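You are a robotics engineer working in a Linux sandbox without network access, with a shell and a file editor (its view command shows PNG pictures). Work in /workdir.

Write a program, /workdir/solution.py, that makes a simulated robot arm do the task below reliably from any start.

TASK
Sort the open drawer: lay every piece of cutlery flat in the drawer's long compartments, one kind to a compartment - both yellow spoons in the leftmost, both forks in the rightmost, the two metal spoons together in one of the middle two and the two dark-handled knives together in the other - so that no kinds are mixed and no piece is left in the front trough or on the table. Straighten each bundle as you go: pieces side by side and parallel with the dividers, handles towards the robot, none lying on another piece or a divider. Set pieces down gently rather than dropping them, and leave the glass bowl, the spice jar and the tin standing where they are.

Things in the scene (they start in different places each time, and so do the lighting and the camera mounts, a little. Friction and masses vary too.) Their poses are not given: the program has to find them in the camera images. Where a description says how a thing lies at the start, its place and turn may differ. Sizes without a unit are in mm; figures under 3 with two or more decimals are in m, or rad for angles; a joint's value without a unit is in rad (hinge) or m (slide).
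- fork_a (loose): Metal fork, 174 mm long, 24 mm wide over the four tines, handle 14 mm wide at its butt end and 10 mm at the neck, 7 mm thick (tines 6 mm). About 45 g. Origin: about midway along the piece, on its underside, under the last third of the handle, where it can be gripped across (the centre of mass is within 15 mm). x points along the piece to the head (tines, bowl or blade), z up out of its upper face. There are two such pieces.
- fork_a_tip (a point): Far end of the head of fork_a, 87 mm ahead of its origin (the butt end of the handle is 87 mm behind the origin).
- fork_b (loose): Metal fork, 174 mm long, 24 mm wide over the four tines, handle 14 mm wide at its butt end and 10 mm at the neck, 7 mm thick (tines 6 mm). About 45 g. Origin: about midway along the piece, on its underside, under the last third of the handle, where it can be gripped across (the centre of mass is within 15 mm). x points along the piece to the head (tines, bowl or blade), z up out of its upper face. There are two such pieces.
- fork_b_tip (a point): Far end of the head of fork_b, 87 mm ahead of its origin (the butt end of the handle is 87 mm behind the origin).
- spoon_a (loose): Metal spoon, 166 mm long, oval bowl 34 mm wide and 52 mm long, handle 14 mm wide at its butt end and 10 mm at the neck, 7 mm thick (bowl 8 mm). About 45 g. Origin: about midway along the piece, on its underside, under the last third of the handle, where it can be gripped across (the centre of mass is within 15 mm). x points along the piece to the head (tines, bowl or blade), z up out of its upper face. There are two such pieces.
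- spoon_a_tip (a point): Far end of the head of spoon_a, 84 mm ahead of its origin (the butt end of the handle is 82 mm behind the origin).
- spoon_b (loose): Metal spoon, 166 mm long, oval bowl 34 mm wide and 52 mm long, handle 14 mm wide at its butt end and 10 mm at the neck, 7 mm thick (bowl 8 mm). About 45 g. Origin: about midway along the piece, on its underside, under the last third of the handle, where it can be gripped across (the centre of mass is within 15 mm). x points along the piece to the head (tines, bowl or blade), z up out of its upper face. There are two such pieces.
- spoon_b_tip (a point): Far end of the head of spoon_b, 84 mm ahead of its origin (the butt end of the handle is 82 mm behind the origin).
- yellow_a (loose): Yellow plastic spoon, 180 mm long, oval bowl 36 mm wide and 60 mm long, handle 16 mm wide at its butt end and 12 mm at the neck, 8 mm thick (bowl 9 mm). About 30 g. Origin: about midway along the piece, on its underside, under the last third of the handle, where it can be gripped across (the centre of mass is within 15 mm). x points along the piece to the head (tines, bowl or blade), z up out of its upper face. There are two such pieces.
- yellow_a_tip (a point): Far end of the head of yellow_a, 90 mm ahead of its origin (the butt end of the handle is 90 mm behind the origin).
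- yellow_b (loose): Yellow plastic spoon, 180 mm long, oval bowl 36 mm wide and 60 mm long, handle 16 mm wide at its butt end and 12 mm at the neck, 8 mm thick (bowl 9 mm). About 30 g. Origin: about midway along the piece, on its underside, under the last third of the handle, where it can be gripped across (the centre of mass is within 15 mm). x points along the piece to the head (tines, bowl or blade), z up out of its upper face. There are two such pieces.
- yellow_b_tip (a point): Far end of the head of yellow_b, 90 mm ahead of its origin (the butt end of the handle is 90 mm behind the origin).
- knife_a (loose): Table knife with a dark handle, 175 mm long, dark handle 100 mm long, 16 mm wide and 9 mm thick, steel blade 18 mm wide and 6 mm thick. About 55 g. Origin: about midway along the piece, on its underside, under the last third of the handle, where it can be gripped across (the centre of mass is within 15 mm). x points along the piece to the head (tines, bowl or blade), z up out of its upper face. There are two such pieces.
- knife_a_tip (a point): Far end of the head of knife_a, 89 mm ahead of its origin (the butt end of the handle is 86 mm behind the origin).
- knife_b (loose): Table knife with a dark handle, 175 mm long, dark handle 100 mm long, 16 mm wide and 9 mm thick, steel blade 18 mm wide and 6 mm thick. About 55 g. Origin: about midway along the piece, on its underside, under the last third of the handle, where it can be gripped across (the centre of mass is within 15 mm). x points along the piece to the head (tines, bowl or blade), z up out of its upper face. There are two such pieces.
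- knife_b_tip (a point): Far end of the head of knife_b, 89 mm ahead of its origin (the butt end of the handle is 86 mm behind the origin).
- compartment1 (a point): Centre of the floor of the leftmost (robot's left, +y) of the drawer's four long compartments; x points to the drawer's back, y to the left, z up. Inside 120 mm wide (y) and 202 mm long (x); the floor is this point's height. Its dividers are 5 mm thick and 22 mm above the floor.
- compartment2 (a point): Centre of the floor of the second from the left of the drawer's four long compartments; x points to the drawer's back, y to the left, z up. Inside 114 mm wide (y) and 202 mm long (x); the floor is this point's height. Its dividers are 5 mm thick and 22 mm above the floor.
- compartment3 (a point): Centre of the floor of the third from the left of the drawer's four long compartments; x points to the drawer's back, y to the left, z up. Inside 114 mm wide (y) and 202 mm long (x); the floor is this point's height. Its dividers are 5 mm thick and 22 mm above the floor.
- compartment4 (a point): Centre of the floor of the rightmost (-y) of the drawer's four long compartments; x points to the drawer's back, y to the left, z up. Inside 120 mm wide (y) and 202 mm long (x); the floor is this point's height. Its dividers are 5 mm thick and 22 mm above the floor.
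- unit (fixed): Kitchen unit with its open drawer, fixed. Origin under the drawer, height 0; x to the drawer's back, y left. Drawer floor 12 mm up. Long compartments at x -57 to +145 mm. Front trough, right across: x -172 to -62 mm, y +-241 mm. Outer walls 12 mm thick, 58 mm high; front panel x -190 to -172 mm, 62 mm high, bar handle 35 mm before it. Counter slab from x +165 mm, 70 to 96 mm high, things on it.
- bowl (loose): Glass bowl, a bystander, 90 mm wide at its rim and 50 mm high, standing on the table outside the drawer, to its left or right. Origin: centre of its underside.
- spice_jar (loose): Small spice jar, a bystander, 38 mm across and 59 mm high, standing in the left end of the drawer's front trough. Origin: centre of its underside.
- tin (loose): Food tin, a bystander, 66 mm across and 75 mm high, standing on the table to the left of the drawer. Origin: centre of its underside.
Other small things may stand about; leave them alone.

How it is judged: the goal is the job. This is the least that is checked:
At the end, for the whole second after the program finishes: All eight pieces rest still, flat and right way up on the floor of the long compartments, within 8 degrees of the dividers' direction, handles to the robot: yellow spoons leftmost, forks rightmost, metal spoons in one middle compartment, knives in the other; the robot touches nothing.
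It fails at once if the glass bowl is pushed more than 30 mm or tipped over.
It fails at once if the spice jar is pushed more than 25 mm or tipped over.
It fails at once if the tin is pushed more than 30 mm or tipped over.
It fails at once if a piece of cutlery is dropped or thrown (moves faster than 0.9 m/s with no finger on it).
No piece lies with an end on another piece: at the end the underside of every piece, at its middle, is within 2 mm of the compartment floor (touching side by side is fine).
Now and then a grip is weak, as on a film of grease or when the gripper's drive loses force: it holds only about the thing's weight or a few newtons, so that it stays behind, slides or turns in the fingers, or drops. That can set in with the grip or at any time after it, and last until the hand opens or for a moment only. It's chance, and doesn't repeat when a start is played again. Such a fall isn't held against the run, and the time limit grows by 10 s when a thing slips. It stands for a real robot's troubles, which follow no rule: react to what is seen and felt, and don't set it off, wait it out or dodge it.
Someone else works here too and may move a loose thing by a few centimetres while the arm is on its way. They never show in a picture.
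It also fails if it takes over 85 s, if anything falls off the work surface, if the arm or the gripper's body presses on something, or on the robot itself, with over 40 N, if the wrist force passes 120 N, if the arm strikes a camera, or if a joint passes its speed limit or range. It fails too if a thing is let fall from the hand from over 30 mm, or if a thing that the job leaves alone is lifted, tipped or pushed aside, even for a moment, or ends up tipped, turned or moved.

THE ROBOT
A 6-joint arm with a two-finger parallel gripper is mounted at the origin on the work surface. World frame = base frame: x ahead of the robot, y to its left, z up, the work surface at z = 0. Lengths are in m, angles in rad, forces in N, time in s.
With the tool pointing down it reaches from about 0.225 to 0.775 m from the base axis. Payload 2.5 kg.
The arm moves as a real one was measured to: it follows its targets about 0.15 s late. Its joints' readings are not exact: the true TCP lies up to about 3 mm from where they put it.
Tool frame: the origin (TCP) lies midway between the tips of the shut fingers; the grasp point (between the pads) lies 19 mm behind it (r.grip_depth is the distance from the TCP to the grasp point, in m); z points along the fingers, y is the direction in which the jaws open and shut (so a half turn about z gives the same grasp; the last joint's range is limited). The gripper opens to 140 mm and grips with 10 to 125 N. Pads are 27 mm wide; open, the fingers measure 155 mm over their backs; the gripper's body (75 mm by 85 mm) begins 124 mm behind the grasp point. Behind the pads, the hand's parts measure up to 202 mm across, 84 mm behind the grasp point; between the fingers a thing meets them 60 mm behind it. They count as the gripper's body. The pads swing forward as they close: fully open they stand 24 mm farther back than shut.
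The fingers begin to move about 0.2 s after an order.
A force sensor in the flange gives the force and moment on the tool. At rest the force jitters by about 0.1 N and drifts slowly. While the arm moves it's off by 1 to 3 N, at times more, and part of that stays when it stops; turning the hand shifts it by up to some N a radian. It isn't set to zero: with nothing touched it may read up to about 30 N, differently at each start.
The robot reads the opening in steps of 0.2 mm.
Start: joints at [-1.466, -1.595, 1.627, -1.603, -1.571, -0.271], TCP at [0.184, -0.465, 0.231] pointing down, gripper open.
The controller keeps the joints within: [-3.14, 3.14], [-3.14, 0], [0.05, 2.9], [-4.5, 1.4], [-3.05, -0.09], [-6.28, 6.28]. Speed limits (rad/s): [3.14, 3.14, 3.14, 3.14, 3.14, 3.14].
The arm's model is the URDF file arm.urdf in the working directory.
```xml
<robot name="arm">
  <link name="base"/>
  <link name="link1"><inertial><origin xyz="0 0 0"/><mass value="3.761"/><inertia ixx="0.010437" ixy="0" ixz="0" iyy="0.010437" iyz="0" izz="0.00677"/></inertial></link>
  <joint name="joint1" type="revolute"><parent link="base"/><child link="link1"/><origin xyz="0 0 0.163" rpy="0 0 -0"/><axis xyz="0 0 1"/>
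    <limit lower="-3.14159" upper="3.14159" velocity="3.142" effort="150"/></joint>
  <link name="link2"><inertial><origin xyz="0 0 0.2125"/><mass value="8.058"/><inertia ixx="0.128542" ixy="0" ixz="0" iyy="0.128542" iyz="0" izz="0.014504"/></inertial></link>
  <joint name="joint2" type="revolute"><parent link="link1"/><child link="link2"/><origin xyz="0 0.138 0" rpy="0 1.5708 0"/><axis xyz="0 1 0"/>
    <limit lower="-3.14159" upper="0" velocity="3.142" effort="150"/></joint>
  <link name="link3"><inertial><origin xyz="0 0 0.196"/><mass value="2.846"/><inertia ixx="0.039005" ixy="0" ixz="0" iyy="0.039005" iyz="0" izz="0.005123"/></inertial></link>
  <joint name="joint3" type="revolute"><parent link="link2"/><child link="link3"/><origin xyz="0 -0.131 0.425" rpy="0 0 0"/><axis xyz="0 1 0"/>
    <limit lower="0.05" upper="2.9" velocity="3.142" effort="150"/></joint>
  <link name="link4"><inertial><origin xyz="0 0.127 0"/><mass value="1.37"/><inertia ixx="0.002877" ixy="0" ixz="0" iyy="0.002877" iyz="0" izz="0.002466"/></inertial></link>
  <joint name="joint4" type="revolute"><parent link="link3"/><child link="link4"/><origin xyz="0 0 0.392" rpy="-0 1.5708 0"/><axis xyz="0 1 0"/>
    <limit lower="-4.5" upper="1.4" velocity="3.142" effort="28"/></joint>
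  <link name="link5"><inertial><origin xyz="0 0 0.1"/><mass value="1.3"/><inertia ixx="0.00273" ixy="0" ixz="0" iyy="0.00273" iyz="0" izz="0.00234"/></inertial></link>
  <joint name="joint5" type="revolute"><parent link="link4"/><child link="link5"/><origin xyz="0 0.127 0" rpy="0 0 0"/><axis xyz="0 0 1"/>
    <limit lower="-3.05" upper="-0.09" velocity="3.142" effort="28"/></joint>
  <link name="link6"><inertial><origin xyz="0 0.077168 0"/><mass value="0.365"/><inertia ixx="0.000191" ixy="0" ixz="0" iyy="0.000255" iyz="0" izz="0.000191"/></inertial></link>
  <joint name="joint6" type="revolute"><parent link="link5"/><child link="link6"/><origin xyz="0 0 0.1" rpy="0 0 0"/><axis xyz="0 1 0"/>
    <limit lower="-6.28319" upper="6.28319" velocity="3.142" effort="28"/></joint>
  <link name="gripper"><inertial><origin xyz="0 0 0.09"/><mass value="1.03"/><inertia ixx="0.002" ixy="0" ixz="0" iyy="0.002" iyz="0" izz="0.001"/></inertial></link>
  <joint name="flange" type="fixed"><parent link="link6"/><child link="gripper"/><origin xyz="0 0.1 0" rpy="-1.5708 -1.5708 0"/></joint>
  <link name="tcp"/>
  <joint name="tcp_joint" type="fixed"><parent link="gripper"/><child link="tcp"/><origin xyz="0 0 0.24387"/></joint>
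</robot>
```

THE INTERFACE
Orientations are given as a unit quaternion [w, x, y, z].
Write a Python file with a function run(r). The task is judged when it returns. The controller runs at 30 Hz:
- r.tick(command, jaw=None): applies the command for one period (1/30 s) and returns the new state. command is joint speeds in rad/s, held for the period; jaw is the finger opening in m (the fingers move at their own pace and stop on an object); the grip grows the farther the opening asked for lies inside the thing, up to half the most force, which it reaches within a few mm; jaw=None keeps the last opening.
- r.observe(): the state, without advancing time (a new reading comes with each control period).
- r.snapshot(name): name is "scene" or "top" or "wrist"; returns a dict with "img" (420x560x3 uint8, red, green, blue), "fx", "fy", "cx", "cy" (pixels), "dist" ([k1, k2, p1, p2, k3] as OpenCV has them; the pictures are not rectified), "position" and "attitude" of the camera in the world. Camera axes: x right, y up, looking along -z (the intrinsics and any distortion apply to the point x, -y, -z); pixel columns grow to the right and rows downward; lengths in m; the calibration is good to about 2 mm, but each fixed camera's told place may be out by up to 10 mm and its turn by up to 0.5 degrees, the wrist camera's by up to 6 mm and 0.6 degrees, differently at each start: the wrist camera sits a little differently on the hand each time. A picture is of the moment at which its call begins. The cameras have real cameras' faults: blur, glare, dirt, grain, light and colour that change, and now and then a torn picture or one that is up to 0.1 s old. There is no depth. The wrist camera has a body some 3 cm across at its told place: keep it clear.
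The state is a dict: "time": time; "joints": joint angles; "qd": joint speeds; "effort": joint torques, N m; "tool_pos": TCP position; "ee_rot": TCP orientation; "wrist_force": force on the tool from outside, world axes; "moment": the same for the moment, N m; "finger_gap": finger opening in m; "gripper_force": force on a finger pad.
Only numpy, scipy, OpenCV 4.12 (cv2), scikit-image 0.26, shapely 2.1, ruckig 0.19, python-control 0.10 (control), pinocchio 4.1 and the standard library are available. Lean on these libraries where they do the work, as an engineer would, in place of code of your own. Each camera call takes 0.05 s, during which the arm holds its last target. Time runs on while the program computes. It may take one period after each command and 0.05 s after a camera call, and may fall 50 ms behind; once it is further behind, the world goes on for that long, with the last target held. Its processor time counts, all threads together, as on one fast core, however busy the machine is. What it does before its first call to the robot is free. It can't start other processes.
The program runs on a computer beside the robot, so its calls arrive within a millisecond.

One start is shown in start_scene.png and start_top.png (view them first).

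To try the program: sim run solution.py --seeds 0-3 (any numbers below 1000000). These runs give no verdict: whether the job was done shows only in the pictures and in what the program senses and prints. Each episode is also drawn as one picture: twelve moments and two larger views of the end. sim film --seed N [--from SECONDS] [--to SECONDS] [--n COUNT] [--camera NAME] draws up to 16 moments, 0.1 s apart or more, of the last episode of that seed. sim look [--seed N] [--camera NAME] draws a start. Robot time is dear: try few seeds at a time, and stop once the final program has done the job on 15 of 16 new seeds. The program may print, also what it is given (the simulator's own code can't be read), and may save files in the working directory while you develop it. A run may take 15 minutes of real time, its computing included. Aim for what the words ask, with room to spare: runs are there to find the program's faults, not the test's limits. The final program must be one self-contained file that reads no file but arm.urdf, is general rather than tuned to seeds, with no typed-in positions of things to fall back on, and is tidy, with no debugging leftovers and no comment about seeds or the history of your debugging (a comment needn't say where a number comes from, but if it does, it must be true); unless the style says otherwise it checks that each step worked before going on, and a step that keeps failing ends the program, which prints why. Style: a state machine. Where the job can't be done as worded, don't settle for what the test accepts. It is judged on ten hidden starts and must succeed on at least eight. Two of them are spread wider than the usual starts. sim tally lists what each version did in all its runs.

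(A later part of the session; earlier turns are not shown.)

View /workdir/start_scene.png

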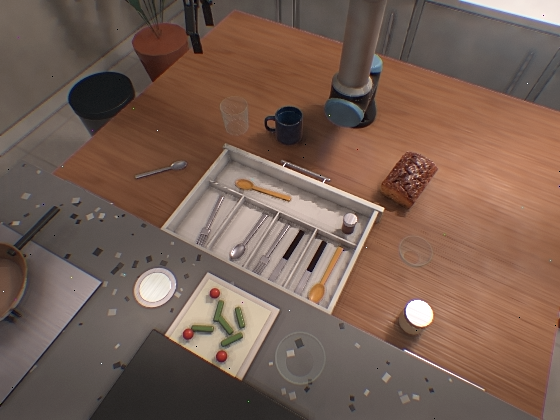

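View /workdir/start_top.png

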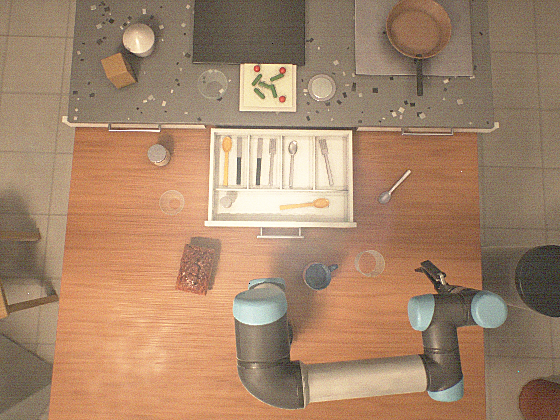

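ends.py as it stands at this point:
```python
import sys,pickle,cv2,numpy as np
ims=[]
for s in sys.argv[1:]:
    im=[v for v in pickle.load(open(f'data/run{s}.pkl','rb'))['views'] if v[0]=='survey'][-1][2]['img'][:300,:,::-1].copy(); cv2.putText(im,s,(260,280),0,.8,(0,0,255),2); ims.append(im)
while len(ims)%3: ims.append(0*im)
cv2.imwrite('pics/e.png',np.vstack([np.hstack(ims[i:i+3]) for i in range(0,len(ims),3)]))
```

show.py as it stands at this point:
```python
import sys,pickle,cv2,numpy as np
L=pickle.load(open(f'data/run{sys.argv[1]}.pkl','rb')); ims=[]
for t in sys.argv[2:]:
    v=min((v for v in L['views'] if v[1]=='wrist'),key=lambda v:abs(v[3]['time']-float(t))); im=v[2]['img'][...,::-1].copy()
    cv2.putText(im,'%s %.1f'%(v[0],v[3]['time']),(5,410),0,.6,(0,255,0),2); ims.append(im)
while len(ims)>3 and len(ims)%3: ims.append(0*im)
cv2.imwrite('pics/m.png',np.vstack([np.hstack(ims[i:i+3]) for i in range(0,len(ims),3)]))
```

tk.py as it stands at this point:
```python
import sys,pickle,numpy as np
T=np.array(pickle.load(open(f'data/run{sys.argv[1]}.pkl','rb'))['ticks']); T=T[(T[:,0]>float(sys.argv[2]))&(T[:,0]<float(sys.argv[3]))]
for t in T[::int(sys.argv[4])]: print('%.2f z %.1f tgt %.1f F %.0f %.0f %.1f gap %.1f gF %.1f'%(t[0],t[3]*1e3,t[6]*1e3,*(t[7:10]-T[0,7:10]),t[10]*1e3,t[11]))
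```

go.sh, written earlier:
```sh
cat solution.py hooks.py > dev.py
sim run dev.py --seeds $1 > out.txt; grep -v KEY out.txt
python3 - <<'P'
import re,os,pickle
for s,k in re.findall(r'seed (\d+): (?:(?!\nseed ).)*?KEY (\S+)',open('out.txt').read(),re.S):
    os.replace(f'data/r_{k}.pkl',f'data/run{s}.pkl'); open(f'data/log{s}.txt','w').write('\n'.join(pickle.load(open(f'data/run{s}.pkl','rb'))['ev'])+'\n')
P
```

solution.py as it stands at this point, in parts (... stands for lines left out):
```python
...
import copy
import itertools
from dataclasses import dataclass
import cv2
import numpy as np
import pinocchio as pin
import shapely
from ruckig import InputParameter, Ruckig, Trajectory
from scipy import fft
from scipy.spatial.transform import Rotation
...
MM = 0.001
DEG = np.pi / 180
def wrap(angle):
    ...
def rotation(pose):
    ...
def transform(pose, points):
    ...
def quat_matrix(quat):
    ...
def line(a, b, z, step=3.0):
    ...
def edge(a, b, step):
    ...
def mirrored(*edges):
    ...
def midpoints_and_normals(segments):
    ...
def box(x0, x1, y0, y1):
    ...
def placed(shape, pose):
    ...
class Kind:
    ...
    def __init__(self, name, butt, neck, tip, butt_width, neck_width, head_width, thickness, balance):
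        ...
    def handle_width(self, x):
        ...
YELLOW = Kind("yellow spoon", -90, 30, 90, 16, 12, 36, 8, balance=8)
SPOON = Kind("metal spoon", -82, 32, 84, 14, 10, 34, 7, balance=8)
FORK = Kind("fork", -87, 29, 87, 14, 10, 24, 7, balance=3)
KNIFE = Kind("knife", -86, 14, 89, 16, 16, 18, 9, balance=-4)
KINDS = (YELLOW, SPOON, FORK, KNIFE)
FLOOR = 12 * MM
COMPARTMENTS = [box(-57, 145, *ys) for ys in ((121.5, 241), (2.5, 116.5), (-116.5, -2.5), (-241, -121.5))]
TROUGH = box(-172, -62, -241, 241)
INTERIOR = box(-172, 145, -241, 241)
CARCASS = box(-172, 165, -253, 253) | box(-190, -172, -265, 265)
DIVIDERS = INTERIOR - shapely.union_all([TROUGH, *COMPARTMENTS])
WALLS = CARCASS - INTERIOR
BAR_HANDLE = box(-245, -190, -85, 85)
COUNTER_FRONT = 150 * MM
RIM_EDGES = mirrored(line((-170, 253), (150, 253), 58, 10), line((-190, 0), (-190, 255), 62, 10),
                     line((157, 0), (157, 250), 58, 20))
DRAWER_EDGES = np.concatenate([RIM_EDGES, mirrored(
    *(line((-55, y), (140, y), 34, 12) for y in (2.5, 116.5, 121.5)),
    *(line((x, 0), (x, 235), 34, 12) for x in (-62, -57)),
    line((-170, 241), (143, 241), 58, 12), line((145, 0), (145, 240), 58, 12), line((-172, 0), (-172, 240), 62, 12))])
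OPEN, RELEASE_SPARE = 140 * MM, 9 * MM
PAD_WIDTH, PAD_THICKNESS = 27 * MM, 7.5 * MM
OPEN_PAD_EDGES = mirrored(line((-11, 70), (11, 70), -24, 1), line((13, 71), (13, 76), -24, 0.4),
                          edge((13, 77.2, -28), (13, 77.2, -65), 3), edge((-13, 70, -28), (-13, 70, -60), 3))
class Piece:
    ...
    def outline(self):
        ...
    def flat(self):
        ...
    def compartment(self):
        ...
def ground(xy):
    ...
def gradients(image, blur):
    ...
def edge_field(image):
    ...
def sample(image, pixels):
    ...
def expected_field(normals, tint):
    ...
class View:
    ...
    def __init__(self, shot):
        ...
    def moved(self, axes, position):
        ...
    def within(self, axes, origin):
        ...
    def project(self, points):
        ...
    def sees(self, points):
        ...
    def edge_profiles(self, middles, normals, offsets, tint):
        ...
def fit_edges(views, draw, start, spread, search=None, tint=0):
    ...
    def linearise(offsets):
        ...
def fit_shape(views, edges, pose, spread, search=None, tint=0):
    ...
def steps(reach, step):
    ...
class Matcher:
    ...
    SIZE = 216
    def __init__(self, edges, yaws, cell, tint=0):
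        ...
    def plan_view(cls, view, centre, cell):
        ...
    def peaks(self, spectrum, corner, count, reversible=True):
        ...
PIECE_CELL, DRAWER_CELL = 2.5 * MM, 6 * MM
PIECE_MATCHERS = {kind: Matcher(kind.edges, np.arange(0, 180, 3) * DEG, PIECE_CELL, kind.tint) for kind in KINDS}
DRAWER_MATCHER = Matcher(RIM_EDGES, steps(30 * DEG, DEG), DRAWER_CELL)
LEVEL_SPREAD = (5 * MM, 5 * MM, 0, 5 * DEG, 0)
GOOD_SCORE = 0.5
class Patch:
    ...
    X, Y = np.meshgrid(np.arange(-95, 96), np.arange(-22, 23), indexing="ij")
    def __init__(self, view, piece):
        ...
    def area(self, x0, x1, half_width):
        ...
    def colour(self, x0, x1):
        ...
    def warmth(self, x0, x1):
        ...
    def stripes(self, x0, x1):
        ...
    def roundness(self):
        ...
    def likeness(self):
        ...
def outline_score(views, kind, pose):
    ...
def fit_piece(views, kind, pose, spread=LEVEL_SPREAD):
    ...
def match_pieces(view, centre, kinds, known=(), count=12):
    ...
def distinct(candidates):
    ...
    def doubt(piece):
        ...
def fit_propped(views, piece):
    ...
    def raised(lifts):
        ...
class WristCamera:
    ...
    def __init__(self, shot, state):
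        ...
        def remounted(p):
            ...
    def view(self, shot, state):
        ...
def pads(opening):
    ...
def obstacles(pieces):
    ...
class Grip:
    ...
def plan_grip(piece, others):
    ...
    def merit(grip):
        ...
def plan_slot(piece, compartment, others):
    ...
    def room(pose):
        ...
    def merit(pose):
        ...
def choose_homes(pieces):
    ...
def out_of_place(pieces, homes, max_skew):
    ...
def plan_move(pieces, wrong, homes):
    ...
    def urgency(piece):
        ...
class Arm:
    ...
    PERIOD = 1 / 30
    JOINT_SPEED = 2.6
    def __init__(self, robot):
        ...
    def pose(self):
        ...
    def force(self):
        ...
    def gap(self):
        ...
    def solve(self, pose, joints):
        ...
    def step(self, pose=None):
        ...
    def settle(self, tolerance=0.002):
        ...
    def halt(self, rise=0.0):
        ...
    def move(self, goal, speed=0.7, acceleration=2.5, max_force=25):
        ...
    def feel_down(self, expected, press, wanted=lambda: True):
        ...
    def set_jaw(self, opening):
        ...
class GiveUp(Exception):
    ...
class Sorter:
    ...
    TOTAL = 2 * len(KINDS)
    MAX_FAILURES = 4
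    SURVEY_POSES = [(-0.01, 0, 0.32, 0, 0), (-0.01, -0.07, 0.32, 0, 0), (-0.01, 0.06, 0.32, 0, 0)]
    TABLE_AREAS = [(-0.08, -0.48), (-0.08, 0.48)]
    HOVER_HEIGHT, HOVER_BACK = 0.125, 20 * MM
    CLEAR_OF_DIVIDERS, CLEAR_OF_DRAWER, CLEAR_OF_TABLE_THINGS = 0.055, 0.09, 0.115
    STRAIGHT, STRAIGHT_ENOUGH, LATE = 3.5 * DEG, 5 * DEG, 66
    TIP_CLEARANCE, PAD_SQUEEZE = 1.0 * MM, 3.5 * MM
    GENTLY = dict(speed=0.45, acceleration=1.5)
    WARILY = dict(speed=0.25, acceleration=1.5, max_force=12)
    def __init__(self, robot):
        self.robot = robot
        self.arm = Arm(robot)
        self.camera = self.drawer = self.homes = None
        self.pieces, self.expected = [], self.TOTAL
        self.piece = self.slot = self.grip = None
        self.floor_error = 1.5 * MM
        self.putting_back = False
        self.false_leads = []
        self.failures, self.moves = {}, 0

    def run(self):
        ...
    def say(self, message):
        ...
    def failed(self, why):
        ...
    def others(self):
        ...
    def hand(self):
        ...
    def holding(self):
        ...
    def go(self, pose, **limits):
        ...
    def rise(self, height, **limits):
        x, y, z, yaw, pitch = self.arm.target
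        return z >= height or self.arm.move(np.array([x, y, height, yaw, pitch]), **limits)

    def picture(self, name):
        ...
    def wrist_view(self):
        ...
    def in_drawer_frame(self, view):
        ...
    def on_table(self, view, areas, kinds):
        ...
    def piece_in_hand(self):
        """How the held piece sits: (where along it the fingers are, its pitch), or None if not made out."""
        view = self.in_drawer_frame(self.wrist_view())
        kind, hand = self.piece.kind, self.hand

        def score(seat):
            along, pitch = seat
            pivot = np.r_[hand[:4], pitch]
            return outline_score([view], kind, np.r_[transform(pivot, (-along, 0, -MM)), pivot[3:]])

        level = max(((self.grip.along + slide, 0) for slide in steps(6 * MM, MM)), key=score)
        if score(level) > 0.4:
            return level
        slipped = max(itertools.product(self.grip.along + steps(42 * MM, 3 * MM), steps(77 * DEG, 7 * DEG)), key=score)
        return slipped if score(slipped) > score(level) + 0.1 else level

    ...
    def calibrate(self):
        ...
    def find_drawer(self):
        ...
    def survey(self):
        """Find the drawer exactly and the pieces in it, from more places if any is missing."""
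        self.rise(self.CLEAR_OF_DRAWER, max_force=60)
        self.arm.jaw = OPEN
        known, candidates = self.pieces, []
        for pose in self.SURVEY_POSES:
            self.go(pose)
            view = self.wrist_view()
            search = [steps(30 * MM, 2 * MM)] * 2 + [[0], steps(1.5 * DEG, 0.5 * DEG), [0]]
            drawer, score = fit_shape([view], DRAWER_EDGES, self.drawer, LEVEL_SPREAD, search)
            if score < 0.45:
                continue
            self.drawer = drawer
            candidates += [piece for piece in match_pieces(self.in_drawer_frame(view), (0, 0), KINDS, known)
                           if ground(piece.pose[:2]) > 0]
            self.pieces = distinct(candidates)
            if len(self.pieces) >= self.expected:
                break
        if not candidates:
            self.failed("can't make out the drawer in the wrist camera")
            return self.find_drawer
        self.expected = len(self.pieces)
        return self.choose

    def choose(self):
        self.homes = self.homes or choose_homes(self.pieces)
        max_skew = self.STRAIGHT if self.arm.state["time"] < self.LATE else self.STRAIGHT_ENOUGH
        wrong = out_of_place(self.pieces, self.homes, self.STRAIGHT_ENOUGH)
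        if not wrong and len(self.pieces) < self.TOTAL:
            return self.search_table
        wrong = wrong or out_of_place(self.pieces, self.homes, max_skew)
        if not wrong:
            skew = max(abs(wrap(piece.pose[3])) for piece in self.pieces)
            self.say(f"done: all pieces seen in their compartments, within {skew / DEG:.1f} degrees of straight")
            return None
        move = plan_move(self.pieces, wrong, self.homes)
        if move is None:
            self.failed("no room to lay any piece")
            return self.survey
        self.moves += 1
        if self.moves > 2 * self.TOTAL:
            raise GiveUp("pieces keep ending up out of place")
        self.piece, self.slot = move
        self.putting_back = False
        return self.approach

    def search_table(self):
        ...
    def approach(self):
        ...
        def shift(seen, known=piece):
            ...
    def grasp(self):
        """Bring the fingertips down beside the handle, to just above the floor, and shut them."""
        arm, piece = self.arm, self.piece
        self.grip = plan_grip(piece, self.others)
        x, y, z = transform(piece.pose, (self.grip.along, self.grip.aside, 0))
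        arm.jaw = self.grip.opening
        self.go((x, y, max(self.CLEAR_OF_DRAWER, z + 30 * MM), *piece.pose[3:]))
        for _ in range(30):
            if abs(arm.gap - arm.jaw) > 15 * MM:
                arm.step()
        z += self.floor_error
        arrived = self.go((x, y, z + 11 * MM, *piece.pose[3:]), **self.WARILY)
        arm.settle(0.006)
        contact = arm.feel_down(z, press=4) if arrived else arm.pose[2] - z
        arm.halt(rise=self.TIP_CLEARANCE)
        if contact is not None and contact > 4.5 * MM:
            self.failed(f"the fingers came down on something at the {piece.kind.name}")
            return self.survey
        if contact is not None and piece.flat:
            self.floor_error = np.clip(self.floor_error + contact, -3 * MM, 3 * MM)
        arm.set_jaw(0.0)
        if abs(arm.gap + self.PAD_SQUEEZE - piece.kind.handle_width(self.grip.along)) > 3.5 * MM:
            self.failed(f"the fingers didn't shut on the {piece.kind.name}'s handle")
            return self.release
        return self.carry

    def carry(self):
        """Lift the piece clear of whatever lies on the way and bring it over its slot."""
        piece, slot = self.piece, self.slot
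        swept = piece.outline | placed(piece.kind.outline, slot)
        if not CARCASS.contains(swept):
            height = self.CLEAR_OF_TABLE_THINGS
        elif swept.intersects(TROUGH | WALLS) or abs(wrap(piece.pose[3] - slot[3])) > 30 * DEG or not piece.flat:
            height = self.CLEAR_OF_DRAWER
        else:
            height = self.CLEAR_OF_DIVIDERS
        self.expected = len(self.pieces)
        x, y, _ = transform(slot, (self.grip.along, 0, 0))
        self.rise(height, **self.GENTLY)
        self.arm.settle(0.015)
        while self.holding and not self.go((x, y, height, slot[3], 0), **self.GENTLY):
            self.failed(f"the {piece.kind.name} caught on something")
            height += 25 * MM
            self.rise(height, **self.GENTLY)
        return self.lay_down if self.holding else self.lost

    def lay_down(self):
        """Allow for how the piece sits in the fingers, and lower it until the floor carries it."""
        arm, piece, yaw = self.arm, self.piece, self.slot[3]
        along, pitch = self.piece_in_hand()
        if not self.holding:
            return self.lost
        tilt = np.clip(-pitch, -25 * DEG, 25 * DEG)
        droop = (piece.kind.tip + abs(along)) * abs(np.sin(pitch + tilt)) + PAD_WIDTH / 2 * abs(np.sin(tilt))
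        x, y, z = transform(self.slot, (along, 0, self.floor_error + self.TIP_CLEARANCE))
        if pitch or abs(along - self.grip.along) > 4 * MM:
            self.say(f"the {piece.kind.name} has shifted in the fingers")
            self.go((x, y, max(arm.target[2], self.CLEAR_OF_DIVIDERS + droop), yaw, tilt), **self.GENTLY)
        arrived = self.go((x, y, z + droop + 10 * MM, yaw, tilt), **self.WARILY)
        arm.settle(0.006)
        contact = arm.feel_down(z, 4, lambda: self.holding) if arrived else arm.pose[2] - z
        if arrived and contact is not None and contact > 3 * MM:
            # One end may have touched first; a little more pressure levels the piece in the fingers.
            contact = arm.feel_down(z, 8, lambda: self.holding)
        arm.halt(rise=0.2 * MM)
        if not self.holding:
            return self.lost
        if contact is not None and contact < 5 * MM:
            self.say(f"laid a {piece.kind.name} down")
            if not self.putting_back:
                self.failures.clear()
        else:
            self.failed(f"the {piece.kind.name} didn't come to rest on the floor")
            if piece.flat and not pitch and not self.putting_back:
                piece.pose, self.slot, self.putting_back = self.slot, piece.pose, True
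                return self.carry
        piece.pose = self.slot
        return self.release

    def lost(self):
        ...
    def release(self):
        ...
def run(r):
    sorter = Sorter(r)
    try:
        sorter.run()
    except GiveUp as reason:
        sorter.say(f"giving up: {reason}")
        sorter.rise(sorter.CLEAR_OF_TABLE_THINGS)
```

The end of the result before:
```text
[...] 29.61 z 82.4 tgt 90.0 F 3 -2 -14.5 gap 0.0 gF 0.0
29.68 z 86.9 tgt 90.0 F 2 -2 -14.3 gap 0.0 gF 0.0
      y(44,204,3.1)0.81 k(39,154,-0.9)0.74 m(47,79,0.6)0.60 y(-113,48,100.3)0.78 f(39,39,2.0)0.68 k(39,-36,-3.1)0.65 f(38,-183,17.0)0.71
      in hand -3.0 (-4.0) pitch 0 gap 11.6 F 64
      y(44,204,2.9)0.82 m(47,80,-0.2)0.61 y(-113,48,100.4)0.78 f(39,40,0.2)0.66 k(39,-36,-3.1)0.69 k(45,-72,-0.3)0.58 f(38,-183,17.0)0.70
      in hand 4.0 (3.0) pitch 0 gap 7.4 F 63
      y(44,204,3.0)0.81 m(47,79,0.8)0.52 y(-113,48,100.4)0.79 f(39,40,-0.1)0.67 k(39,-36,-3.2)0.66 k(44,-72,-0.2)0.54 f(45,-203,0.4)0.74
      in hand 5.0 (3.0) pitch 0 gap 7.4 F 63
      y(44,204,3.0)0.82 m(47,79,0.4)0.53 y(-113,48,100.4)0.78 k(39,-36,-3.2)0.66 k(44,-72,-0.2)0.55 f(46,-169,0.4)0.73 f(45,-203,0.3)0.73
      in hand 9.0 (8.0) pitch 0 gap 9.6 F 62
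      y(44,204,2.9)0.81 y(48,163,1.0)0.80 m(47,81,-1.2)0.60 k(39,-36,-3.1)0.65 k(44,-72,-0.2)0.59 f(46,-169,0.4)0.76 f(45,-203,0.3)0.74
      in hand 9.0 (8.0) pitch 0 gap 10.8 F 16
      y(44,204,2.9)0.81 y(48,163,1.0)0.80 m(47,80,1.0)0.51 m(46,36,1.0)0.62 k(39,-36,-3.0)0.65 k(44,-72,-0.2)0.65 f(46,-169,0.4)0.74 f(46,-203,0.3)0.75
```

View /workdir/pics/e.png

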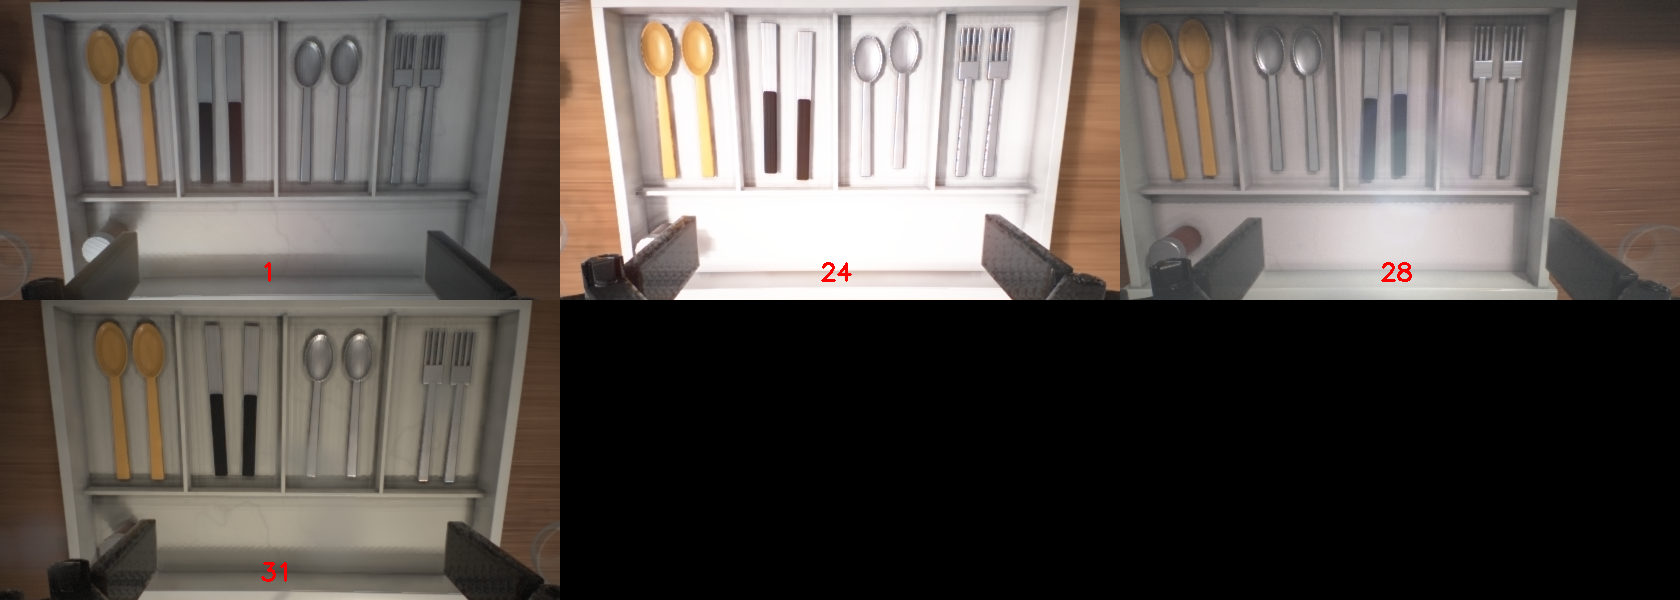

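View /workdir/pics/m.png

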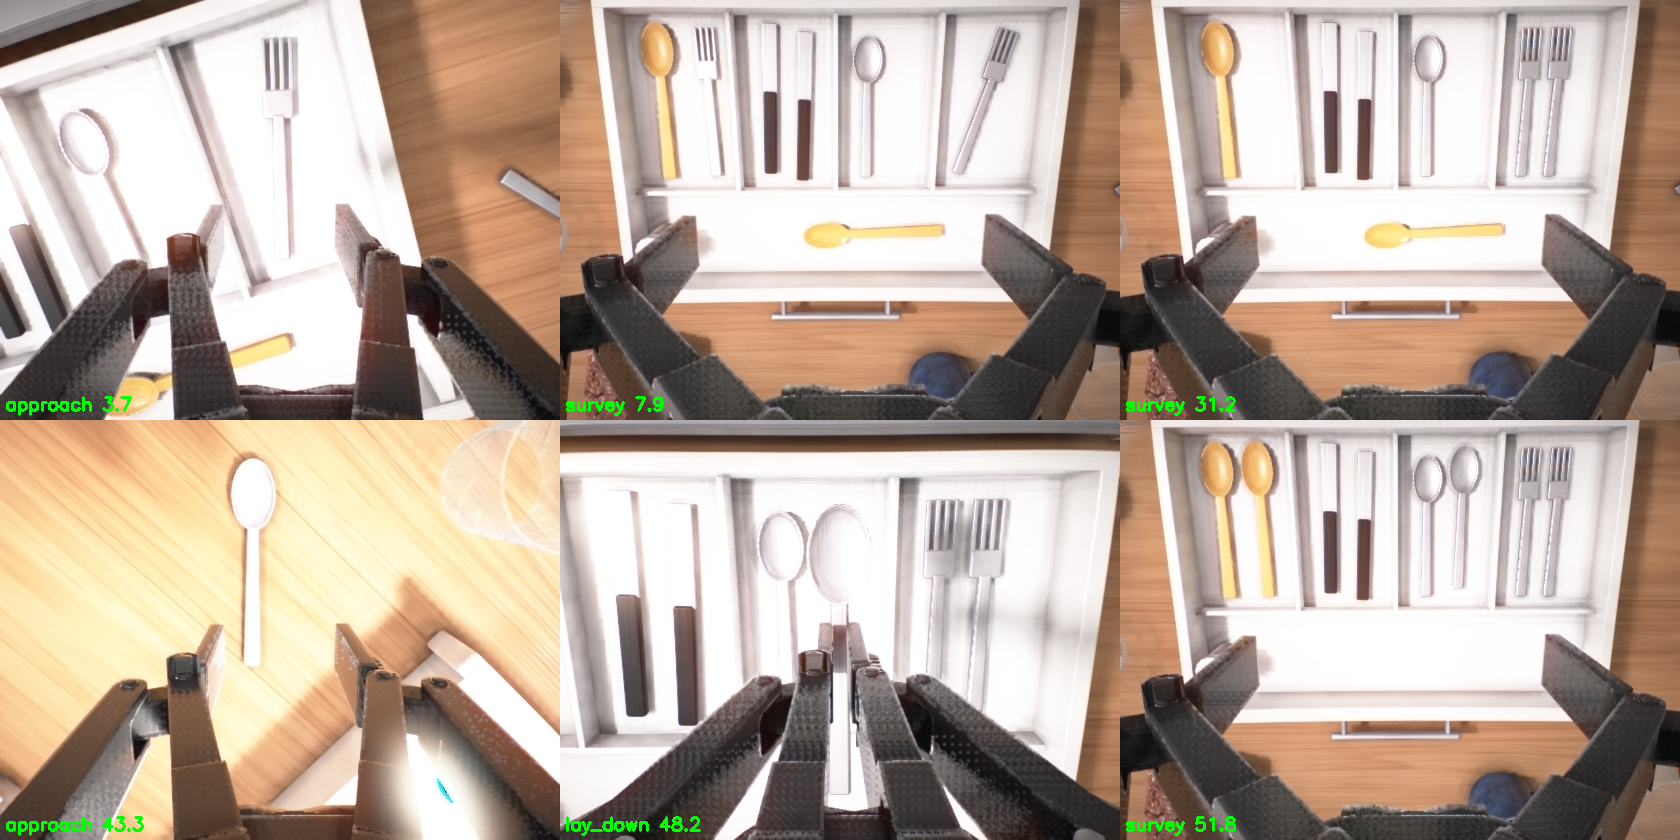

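```bash
cd /workdir; python3 - <<'E'
s=open('solution.py').read()
a=s.index('        level = max(((self.grip.along + slide'); b=s.index('    # States')
s=s[:a]+'''        planned = (self.grip.along, 0)
        best = max(((self.grip.along + slide, 0) for slide in steps(6 * MM, MM)), key=score)
        if score(best) < 0.4:
            seats = itertools.product(self.grip.along + steps(42 * MM, 3 * MM), steps(77 * DEG, 7 * DEG))
            best = max(best, *seats, key=score)
        return best if score(best) > score(planned) + 0.1 else planned

'''+s[b:]
s=s.replace("(where along it the fingers are, its pitch), or None if not made out.","where along it the fingers are, and its pitch.")
open('solution.py','w').write(s)
E
cp hooks.py hooks_plain.py; cat > drop.py <<'E'
import random as _r
_D=dict(n=0,t=None,left=2,carry=0)
_go=Sorter.go; _st=Arm.step
def _g(self,pose,**k):
    if _cur[0]=='carry' and _D['left'] and np.linalg.norm(self.hand[:2]-pose[:2])>.07 and _r.random()<.6:
        _D['left']-=1; _D['goal']=transform(self.drawer,pose[:3])[:2]; _D['t']=np.linalg.norm(self.hand[:2]-pose[:2])*_r.uniform(.12,.85)
    return _go(self,pose,**k)
def _s(self,pose=None):
    if _D['t'] and np.linalg.norm(self.target[:2]-_D['goal'])<_D['t']: _D['t']=None; _D['n']=6; print('  [forced drop %.1f]'%self.state['time'])
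    j=self.jaw
    if _D['n']: _D['n']-=1; self.jaw=.019
    _st(self,pose); self.jaw=j
Sorter.go=_g; Arm.step=_s
E
cat hooks_plain.py drop.py > hooks.py; bash go.sh 20-23
```

```text
seed 20: ran (60.64 s, 4.31 s of it while the program computed)
  peaks (forces smoothed over 0.04 s; joint_speed as a share of its limit): {'wrist_N': 16.86, 'joint_speed': 0.77}; upsets: ['spoon_b was moved 26 mm at 40.6 s']
  printed:
      8.1 s  laid a knife down
     14.2 s  the fork slipped out of the fingers
     22.1 s  laid a fork down
      [forced drop 28.9]
     29.8 s  the fork slipped out of the fingers
      [forced drop 36.9]
     37.5 s  the yellow spoon slipped out of the fingers
     46.4 s  laid a yellow spoon down
     57.0 s  laid a metal spoon down
     59.3 s  done: all pieces seen in their compartments, within 2.9 degrees of straight
seed 21: ran (62.17 s, 4.28 s of it while the program computed)
  peaks (forces smoothed over 0.04 s; joint_speed as a share of its limit): {'wrist_N': 16.8, 'joint_speed': 0.77}
  printed:
      [forced drop 6.5]
      7.4 s  the knife slipped out of the fingers
     15.0 s  laid a fork down
      [forced drop 21.6]
     22.3 s  the fork slipped out of the fingers
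     31.0 s  laid a fork down
     39.0 s  laid a knife down
     48.5 s  laid a yellow spoon down
     58.5 s  laid a metal spoon down
     60.9 s  done: all pieces seen in their compartments, within 1.8 degrees of straight
seed 22: ran (70.58 s, 5.36 s of it while the program computed)
  peaks (forces smoothed over 0.04 s; joint_speed as a share of its limit): {'wrist_N': 57.45, 'joint_speed': 0.76}
  printed:
      [forced drop 6.9]
      7.6 s  the knife slipped out of the fingers
     15.2 s  laid a fork down
      [forced drop 21.9]
     22.7 s  the fork slipped out of the fingers
     31.7 s  laid a yellow spoon down
     41.6 s  the metal spoon didn't come to rest on the floor
     42.6 s  the metal spoon caught on something
     46.1 s  laid a metal spoon down
     59.0 s  laid a metal spoon down
     66.9 s  laid a fork down
     69.3 s  done: all pieces seen in their compartments, within 3.5 degrees of straight
seed 23: ran (52.85 s, 3.95 s of it while the program computed)
  peaks (forces smoothed over 0.04 s; joint_speed as a share of its limit): {'wrist_N': 15.77, 'joint_speed': 0.75}; upsets: ['spoon_b was moved 27 mm at 36.5 s']
  printed:
      [forced drop 6.7]
      7.4 s  the knife slipped out of the fingers
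     14.9 s  laid a fork down
     23.7 s  laid a fork down
     33.1 s  laid a yellow spoon down
      [forced drop 41.4]
     42.3 s  the metal spoon slipped out of the fingers
     49.2 s  laid a metal spoon down
     51.5 s  done: all pieces seen in their compartments, within 2.2 degrees of straight
seed 20 drawn, picture: /workdir/pics/film_30_20.png
seed 21 drawn, picture: /workdir/pics/film_30_21.png
seed 22 drawn, picture: /workdir/pics/film_30_22.png
seed 23 drawn, picture: /workdir/pics/film_30_23.png
4 run
```

```bash
cd /workdir; python3 ends.py 20 21 22 23; grep -v -e choose -e release data/log22.txt | tail -n +8;  python3 show.py 22 9.5 24 37 40.5 45 51; python3 tk.py 22 41.2 42.9 2; grep -A2 slipped data/log2[013].txt | grep '('
```

View /workdir/pics/e.png

View /workdir/pics/m.png

```text
      knife [ 39.4 153.5  12.    0.    0. ] grip -4 0 34 gap 11.6 F 64 slot [ 42.5 -74.5]
5.8 carry
7.2 lay_down
      in hand -1.0 (-4.0) pitch 0 gap 0.0 F 0
7.6 lost
  SAY the knife slipped out of the fingers
7.6 survey
      y(39,202,-2.1)0.83 m(43,80,2.5)0.76 f(45,35,1.2)0.70 y(-124,-33,-91.0)0.83 k(42,-40,2.4)0.79 k(42,-74,0.8)0.76 f(43,-167,12.2)0.70
9.5 approach
10.8 grasp
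      contact 0.2 exp 13.3
      fork [  44.1 -168.6   12.    12.9    0. ] grip 3 0 29 gap 7.4 F 63 slot [  44. -159.]
12.8 carry
13.7 lay_down
      in hand 3.0 (3.0) pitch 0 gap 7.4 F 63
      contact 0.2 exp 14.6
  SAY laid a fork down
15.6 survey
      y(39,202,-2.0)0.84 m(43,80,2.3)0.72 f(45,35,1.0)0.69 y(-124,-33,-90.9)0.83 k(42,-40,2.6)0.78 k(42,-75,0.8)0.77 f(43,-160,-1.1)0.67
17.6 approach
18.9 grasp
      contact -0.1 exp 13.6
      fork [44.  36.5 12.  -0.2  0. ] grip 3 0 29 gap 7.4 F 63 slot [  44. -195.]
20.9 carry
22.2 lay_down
      in hand -3.0 (3.0) pitch 28 gap 0.0 F 0
22.7 lost
  SAY the fork slipped out of the fingers
22.7 survey
      y(39,202,-2.1)0.84 m(43,80,2.3)0.73 y(-124,-33,-90.9)0.84 k(42,-40,2.6)0.78 k(42,-75,0.8)0.77 f(43,-159,0.8)0.68 f(41,-196,4.2)0.67
24.7 approach
26.3 grasp
      contact -0.4 exp 13.5
      yellow spoon [-125.2  -34.4   12.   -90.2    0. ] grip 8 0 31 gap 9.6 F 62 slot [ 44.  155.5]
28.3 carry
30.1 lay_down
      in hand 8.0 (8.0) pitch 0 gap 9.6 F 62
      contact 0.6 exp 14.1
  SAY laid a yellow spoon down
32.0 survey
      y(39,202,-2.1)0.83 y(47,154,0.6)0.83 m(43,80,2.4)0.72 k(42,-40,2.3)0.78 k(42,-75,0.8)0.78 f(43,-158,1.0)0.68 f(42,-196,4.2)0.68
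34.1 search_table
34.4 approach
36.1 grasp
      contact 0.3 exp 1.1
      metal spoon [-147.6  385.8    0.   -45.9    0. ] grip 8 0 29 gap 7.4 F 63 slot [43.  38.5]
38.1 carry
40.1 lay_down
      in hand 8.0 (8.0) pitch 0 gap 7.4 F 63
      contact 5.7 exp 14.4
      contact 5.1 exp 14.4
  SAY the metal spoon didn't come to rest on the floor
41.6 carry
  SAY the metal spoon caught on something
44.4 lay_down
      in hand 8.0 (8.0) pitch 0 gap 6.0 F 64
      contact 5.0 exp 2.4
      contact 4.7 exp 2.4
  SAY laid a metal spoon down
46.5 survey
      y(39,201,-2.3)0.84 y(46,154,0.2)0.83 m(43,81,3.9)0.75 k(42,-39,2.4)0.81 k(42,-74,1.4)0.80 f(43,-158,1.1)0.75 f(43,-196,4.7)0.75
51.3 search_table
51.6 approach
53.2 grasp
      contact -0.0 exp 1.4
      metal spoon [-145.6  385.7    0.   -45.7    0. ] grip 8 0 29 gap 7.4 F 63 slot [43.  42.5]
55.3 carry
57.3 lay_down
      in hand 8.0 (8.0) pitch 0 gap 7.4 F 63
      contact 0.4 exp 14.3
  SAY laid a metal spoon down
59.4 survey
      y(39,202,-2.0)0.83 y(47,155,0.4)0.82 m(42,81,3.4)0.71 m(44,41,0.6)0.80 k(42,-40,2.1)0.78 k(42,-74,1.0)0.78 f(43,-159,0.8)0.70 f(43,-196,3.5)0.77
61.3 approach
62.7 grasp
      contact 0.2 exp 13.3
      fork [  43.6 -197.3   12.     3.     0. ] grip 3 0 29 gap 7.4 F 63 slot [  44. -191.]
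64.6 carry
65.4 lay_down
      in hand 3.0 (3.0) pitch 0 gap 7.4 F 63
      contact 0.2 exp 14.6
  SAY laid a fork down
67.2 survey
      y(39,202,-2.0)0.83 y(47,155,0.5)0.83 m(43,81,3.5)0.75 m(44,42,0.8)0.77 k(42,-40,2.7)0.79 k(42,-74,0.9)0.78 f(43,-158,1.2)0.68 f(42,-191,-1.7)0.69
  SAY done: all pieces seen in their compartments, within 3.5 degrees of straight
41.23 z 27.4 tgt 24.4 F 0 0 0.0 gap 6.0 gF 64.3
41.30 z 25.5 tgt 24.4 F -0 0 -0.0 gap 6.0 gF 64.3
41.37 z 24.7 tgt 22.0 F -1 -0 0.4 gap 6.0 gF 64.3
41.43 z 23.6 tgt 19.7 F 0 0 0.8 gap 6.0 gF 64.3
41.50 z 21.8 tgt 17.7 F -0 1 1.5 gap 6.0 gF 64.5
41.57 z 20.0 tgt 16.3 F -1 0 5.0 gap 6.0 gF 65.0
41.63 z 19.4 tgt 19.7 F -4 1 29.1 gap 6.0 gF 67.6
41.70 z 19.7 tgt 20.6 F 0 -0 10.8 gap 6.0 gF 65.7
41.77 z 20.1 tgt 26.4 F 1 -0 3.3 gap 6.0 gF 64.8
41.83 z 22.6 tgt 23.0 F 1 -0 -2.0 gap 6.0 gF 64.3
41.90 z 24.9 tgt 23.2 F 0 -1 0.7 gap 6.0 gF 64.3
41.97 z 24.2 tgt 24.6 F 0 -1 -1.0 gap 6.0 gF 64.3
42.03 z 24.0 tgt 27.4 F 1 -2 -0.8 gap 6.0 gF 64.3
42.10 z 25.3 tgt 31.8 F -0 -3 -0.9 gap 6.0 gF 64.3
42.17 z 28.1 tgt 37.6 F 0 -2 -1.3 gap 6.0 gF 64.3
42.23 z 32.5 tgt 44.4 F 0 -2 -1.3 gap 6.0 gF 64.3
42.30 z 41.4 tgt 38.2 F 73 -12 0.6 gap 6.0 gF 65.4
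42.37 z 46.3 tgt 38.2 F 39 -5 3.2 gap 6.0 gF 62.3
42.43 z 41.1 tgt 38.2 F -1 -1 -2.6 gap 6.0 gF 64.1
42.50 z 39.0 tgt 38.2 F -0 -0 0.9 gap 6.0 gF 64.2
42.57 z 38.5 tgt 38.2 F -1 0 1.2 gap 6.0 gF 64.2
42.63 z 38.3 tgt 38.3 F -0 0 1.4 gap 6.0 gF 64.1
42.70 z 38.3 tgt 41.2 F -1 1 0.8 gap 6.0 gF 64.1
42.77 z 39.5 tgt 50.3 F -0 0 -1.4 gap 6.0 gF 64.1
42.83 z 43.9 tgt 66.2 F -0 1 -1.4 gap 6.0 gF 64.1
data/log20.txt-      y(46,201,-0.2)0.83 f(44,158,-1.8)0.78 m(42,79,2.5)0.80 k(46,-41,-2.9)0.74 k(40,-75,-0.8)0.73 y(-112,-115,89.0)0.74 f(42,-187,16.9)0.77
data/log20.txt-      y(46,201,-0.2)0.83 m(42,80,1.7)0.79 k(46,-41,-2.9)0.73 k(40,-75,-0.8)0.74 y(-112,-115,88.9)0.74 f(40,-165,0.8)0.71 f(40,-200,-1.1)0.78
data/log20.txt-      y(46,201,-0.2)0.83 y(25,164,-5.2)0.75 m(42,80,1.6)0.82 k(46,-41,-2.9)0.74 k(40,-75,-0.8)0.75 f(40,-165,0.8)0.72 f(40,-200,-1.1)0.77
data/log21.txt-      y(47,202,1.8)0.81 f(43,155,-2.9)0.76 m(47,80,1.0)0.69 k(40,-39,-0.9)0.81 k(41,-72,2.2)0.76 y(-118,-96,85.0)0.83 f(45,-168,-14.1)0.72
data/log21.txt-      y(47,202,1.8)0.82 m(47,80,1.0)0.72 k(40,-39,-0.6)0.73 f(45,-66,8.9)0.76 k(40,-90,-10.8)0.72 y(-118,-96,85.0)0.83 f(42,-160,0.4)0.67
data/log23.txt-      y(45,201,-0.0)0.82 f(38,157,2.1)0.66 m(38,83,-0.1)0.69 k(43,-35,1.3)0.81 y(-117,-51,-97.5)0.86 k(34,-79,1.8)0.82 f(45,-170,-10.1)0.72
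data/log23.txt-      y(45,201,-0.1)0.81 y(45,154,0.7)0.82 m(38,83,-0.2)0.74 m(46,26,3.8)0.62 k(43,-34,1.8)0.82 k(34,-79,2.2)0.80 f(42,-158,1.3)0.68 f(41,-190,1.0)0.71
```

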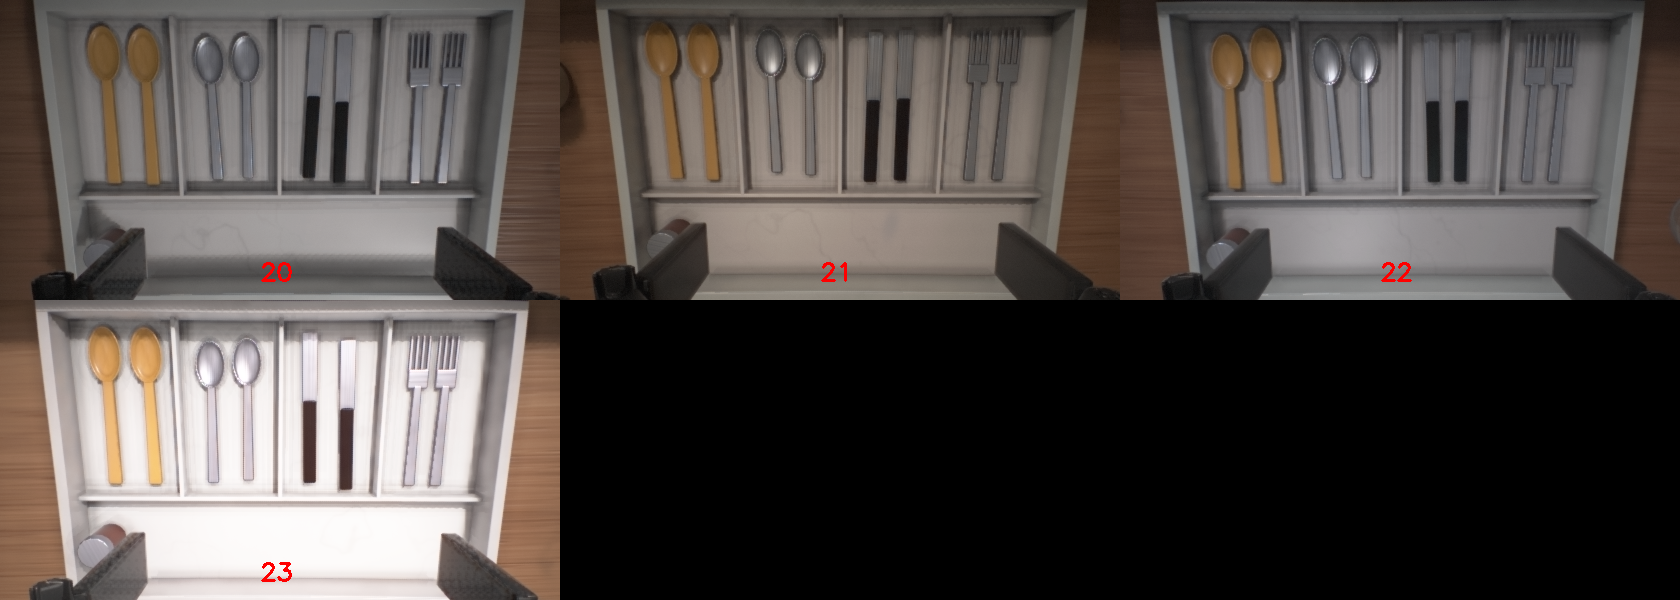

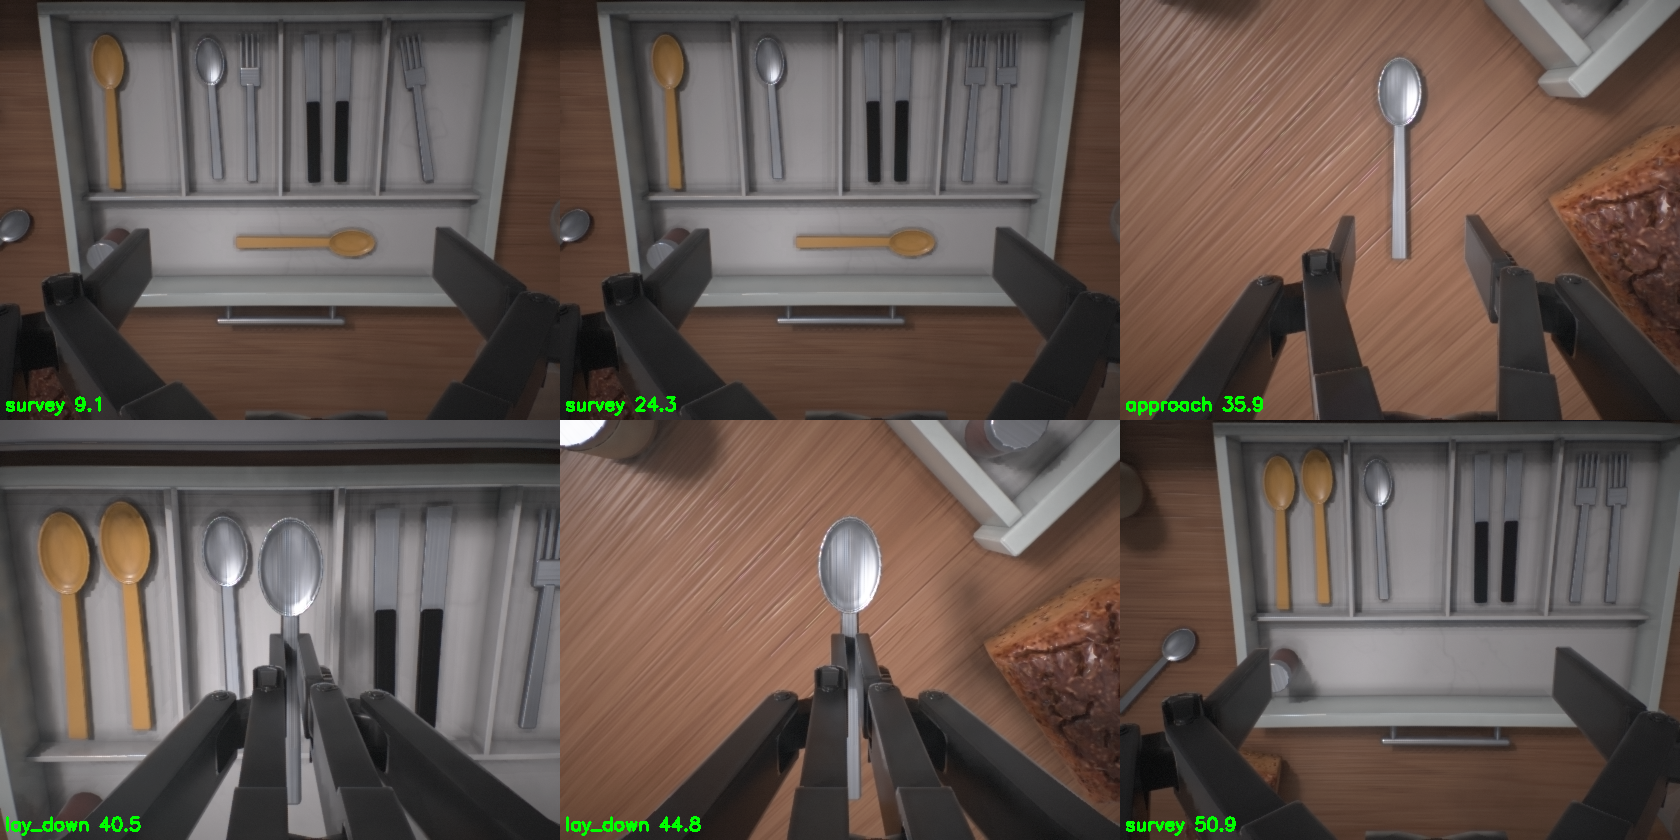

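```bash
cd /workdir; grep -B1 -A1 'yellow spoon \[' data/log20.txt; python3 - <<'E'
s=open('solution.py').read()
def rep(a,b):
    global s
    assert a in s,a
    s=s.replace(a,b)
rep("        self.putting_back = False\n","")
a=s.index('        if contact is not None and contact < 5 * MM'); b=s.index('        piece.pose = self.slot\n        return self.release')
s=s[:a]+'''        if contact is not None and contact < piece.kind.thickness:
            self.say(f"laid a {piece.kind.name} down")
            self.failures.clear()
        else:
            self.failed(f"the {piece.kind.name} didn't come to rest on the floor")
'''+s[b:]
rep('''        return z >= height or self.arm.move(np.array([x, y, height, yaw, pitch]), **limits)
''','''        if z < height and not self.arm.move(np.array([x, y, height, yaw, pitch]), max_force=70, **limits):
            self.failed("the hand caught on something as it rose")
            self.rise(height, **self.GENTLY)
''')
rep("self.rise(self.CLEAR_OF_DRAWER, max_force=60)","self.rise(self.CLEAR_OF_DRAWER if ground(self.hand[:2]) else self.HOVER_HEIGHT)")
rep("        sorter.rise(sorter.CLEAR_OF_TABLE_THINGS)\n","")
rep('''        piece, slot = self.piece, self.slot
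        swept = piece.outline | placed(piece.kind.outline, slot)
        if not CARCASS.contains(swept):''','''        piece, slot = self.piece, self.slot
        if piece.outline.intersects(WALLS) or ground(piece.pose[:2]) == 0:''')
rep("swept.intersects(TROUGH | WALLS) or abs(wrap(piece.pose[3] - slot[3]))","piece.outline.intersects(TROUGH) or abs(wrap(piece.pose[3]))")
rep("height, slot[3], 0)","height, 0, 0)"); rep("arm, piece, yaw = self.arm, self.piece, self.slot[3]","arm, piece = self.arm, self.piece"); rep(", yaw, tilt)",", 0, tilt)")
open('solution.py','w').write(s)
E
sed -i 's/uniform(.12,.85)/uniform(.35,.9)/; s/random()<.6/random()<(.9 if self.piece.kind in (SPOON,YELLOW) else .3) and self.piece.kind is not _D.get("k")/; s/_D\[.left.\]-=1;/& _D["k"]=self.piece.kind;/' drop.py; cat hooks_plain.py drop.py > hooks.py; bash go.sh 25-27,29
```

```text
      contact -0.4 exp 13.5
      yellow spoon [-108.8 -119.7   12.    87.5    0. ] grip 8 0 31 gap 9.6 F 62 slot [ 44.  155.5]
35.5 carry
--
      contact -4.4 exp 19.1
      yellow spoon [ 24.5 161.1  18.8  -3.5   6.1] grip 8 0 31 gap 10.5 F 63 slot [ 44.  155.5]
43.8 carry
seed 25: ran (82.03 s, 6.43 s of it while the program computed)
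  peaks (forces smoothed over 0.04 s; joint_speed as a share of its limit): {'wrist_N': 17.82, 'joint_speed': 0.77}
  printed:
      8.3 s  laid a knife down
     16.3 s  laid a fork down
     24.9 s  laid a fork down
      [forced drop 32.2]
     33.1 s  the yellow spoon slipped out of the fingers
     44.7 s  laid a yellow spoon down
      [forced drop 52.5]
     53.4 s  the metal spoon slipped out of the fingers
     59.9 s  the metal spoon slipped out of the fingers
     69.1 s  laid a metal spoon down
     78.3 s  laid a yellow spoon down
     80.7 s  done: all pieces seen in their compartments, within 2.9 degrees of straight
seed 26: ran (70.34 s, 4.71 s of it while the program computed)
  peaks (forces smoothed over 0.04 s; joint_speed as a share of its limit): {'wrist_N': 18.01, 'joint_speed': 0.77}
  printed:
      8.3 s  laid a fork down
     17.1 s  laid a fork down
      [forced drop 24.5]
     25.1 s  the yellow spoon slipped out of the fingers
     33.4 s  laid a yellow spoon down
     43.3 s  laid a yellow spoon down
      [forced drop 51.0]
     51.6 s  the metal spoon slipped out of the fingers
     59.0 s  laid a metal spoon down
     66.8 s  laid a knife down
     69.0 s  done: all pieces seen in their compartments, within 2.3 degrees of straight
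seed 27: ran (56.8 s, 3.83 s of it while the program computed)
  peaks (forces smoothed over 0.04 s; joint_speed as a share of its limit): {'wrist_N': 14.44, 'joint_speed': 0.77}; upsets: ['spoon_b was moved 32 mm at 40.5 s']
  printed:
      8.5 s  laid a fork down
     16.9 s  laid a fork down
      [forced drop 23.3]
     24.1 s  the knife slipped out of the fingers
      [forced drop 31.0]
     31.8 s  the yellow spoon slipped out of the fingers
     41.3 s  laid a yellow spoon down
     53.1 s  laid a metal spoon down
     55.5 s  done: all pieces seen in their compartments, within 1.4 degrees of straight
seed 29: stopped at 25.37 s: the force at the wrist passed 120 N (25.37 s, 2.2 s of it while the program computed)
  peaks (forces smoothed over 0.04 s; joint_speed as a share of its limit): {'wrist_N': 120.11, 'joint_speed': 0.52}
  printed:
      8.1 s  laid a knife down
      [forced drop 14.3]
     14.9 s  the knife slipped out of the fingers
     20.3 s  the fingers came down on something at the knife
seed 25 drawn, picture: /workdir/pics/film_34_25.png
seed 26 drawn, picture: /workdir/pics/film_34_26.png
seed 27 drawn, picture: /workdir/pics/film_34_27.png
seed 29 drawn, picture: /workdir/pics/film_34_29.png
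4 run
```

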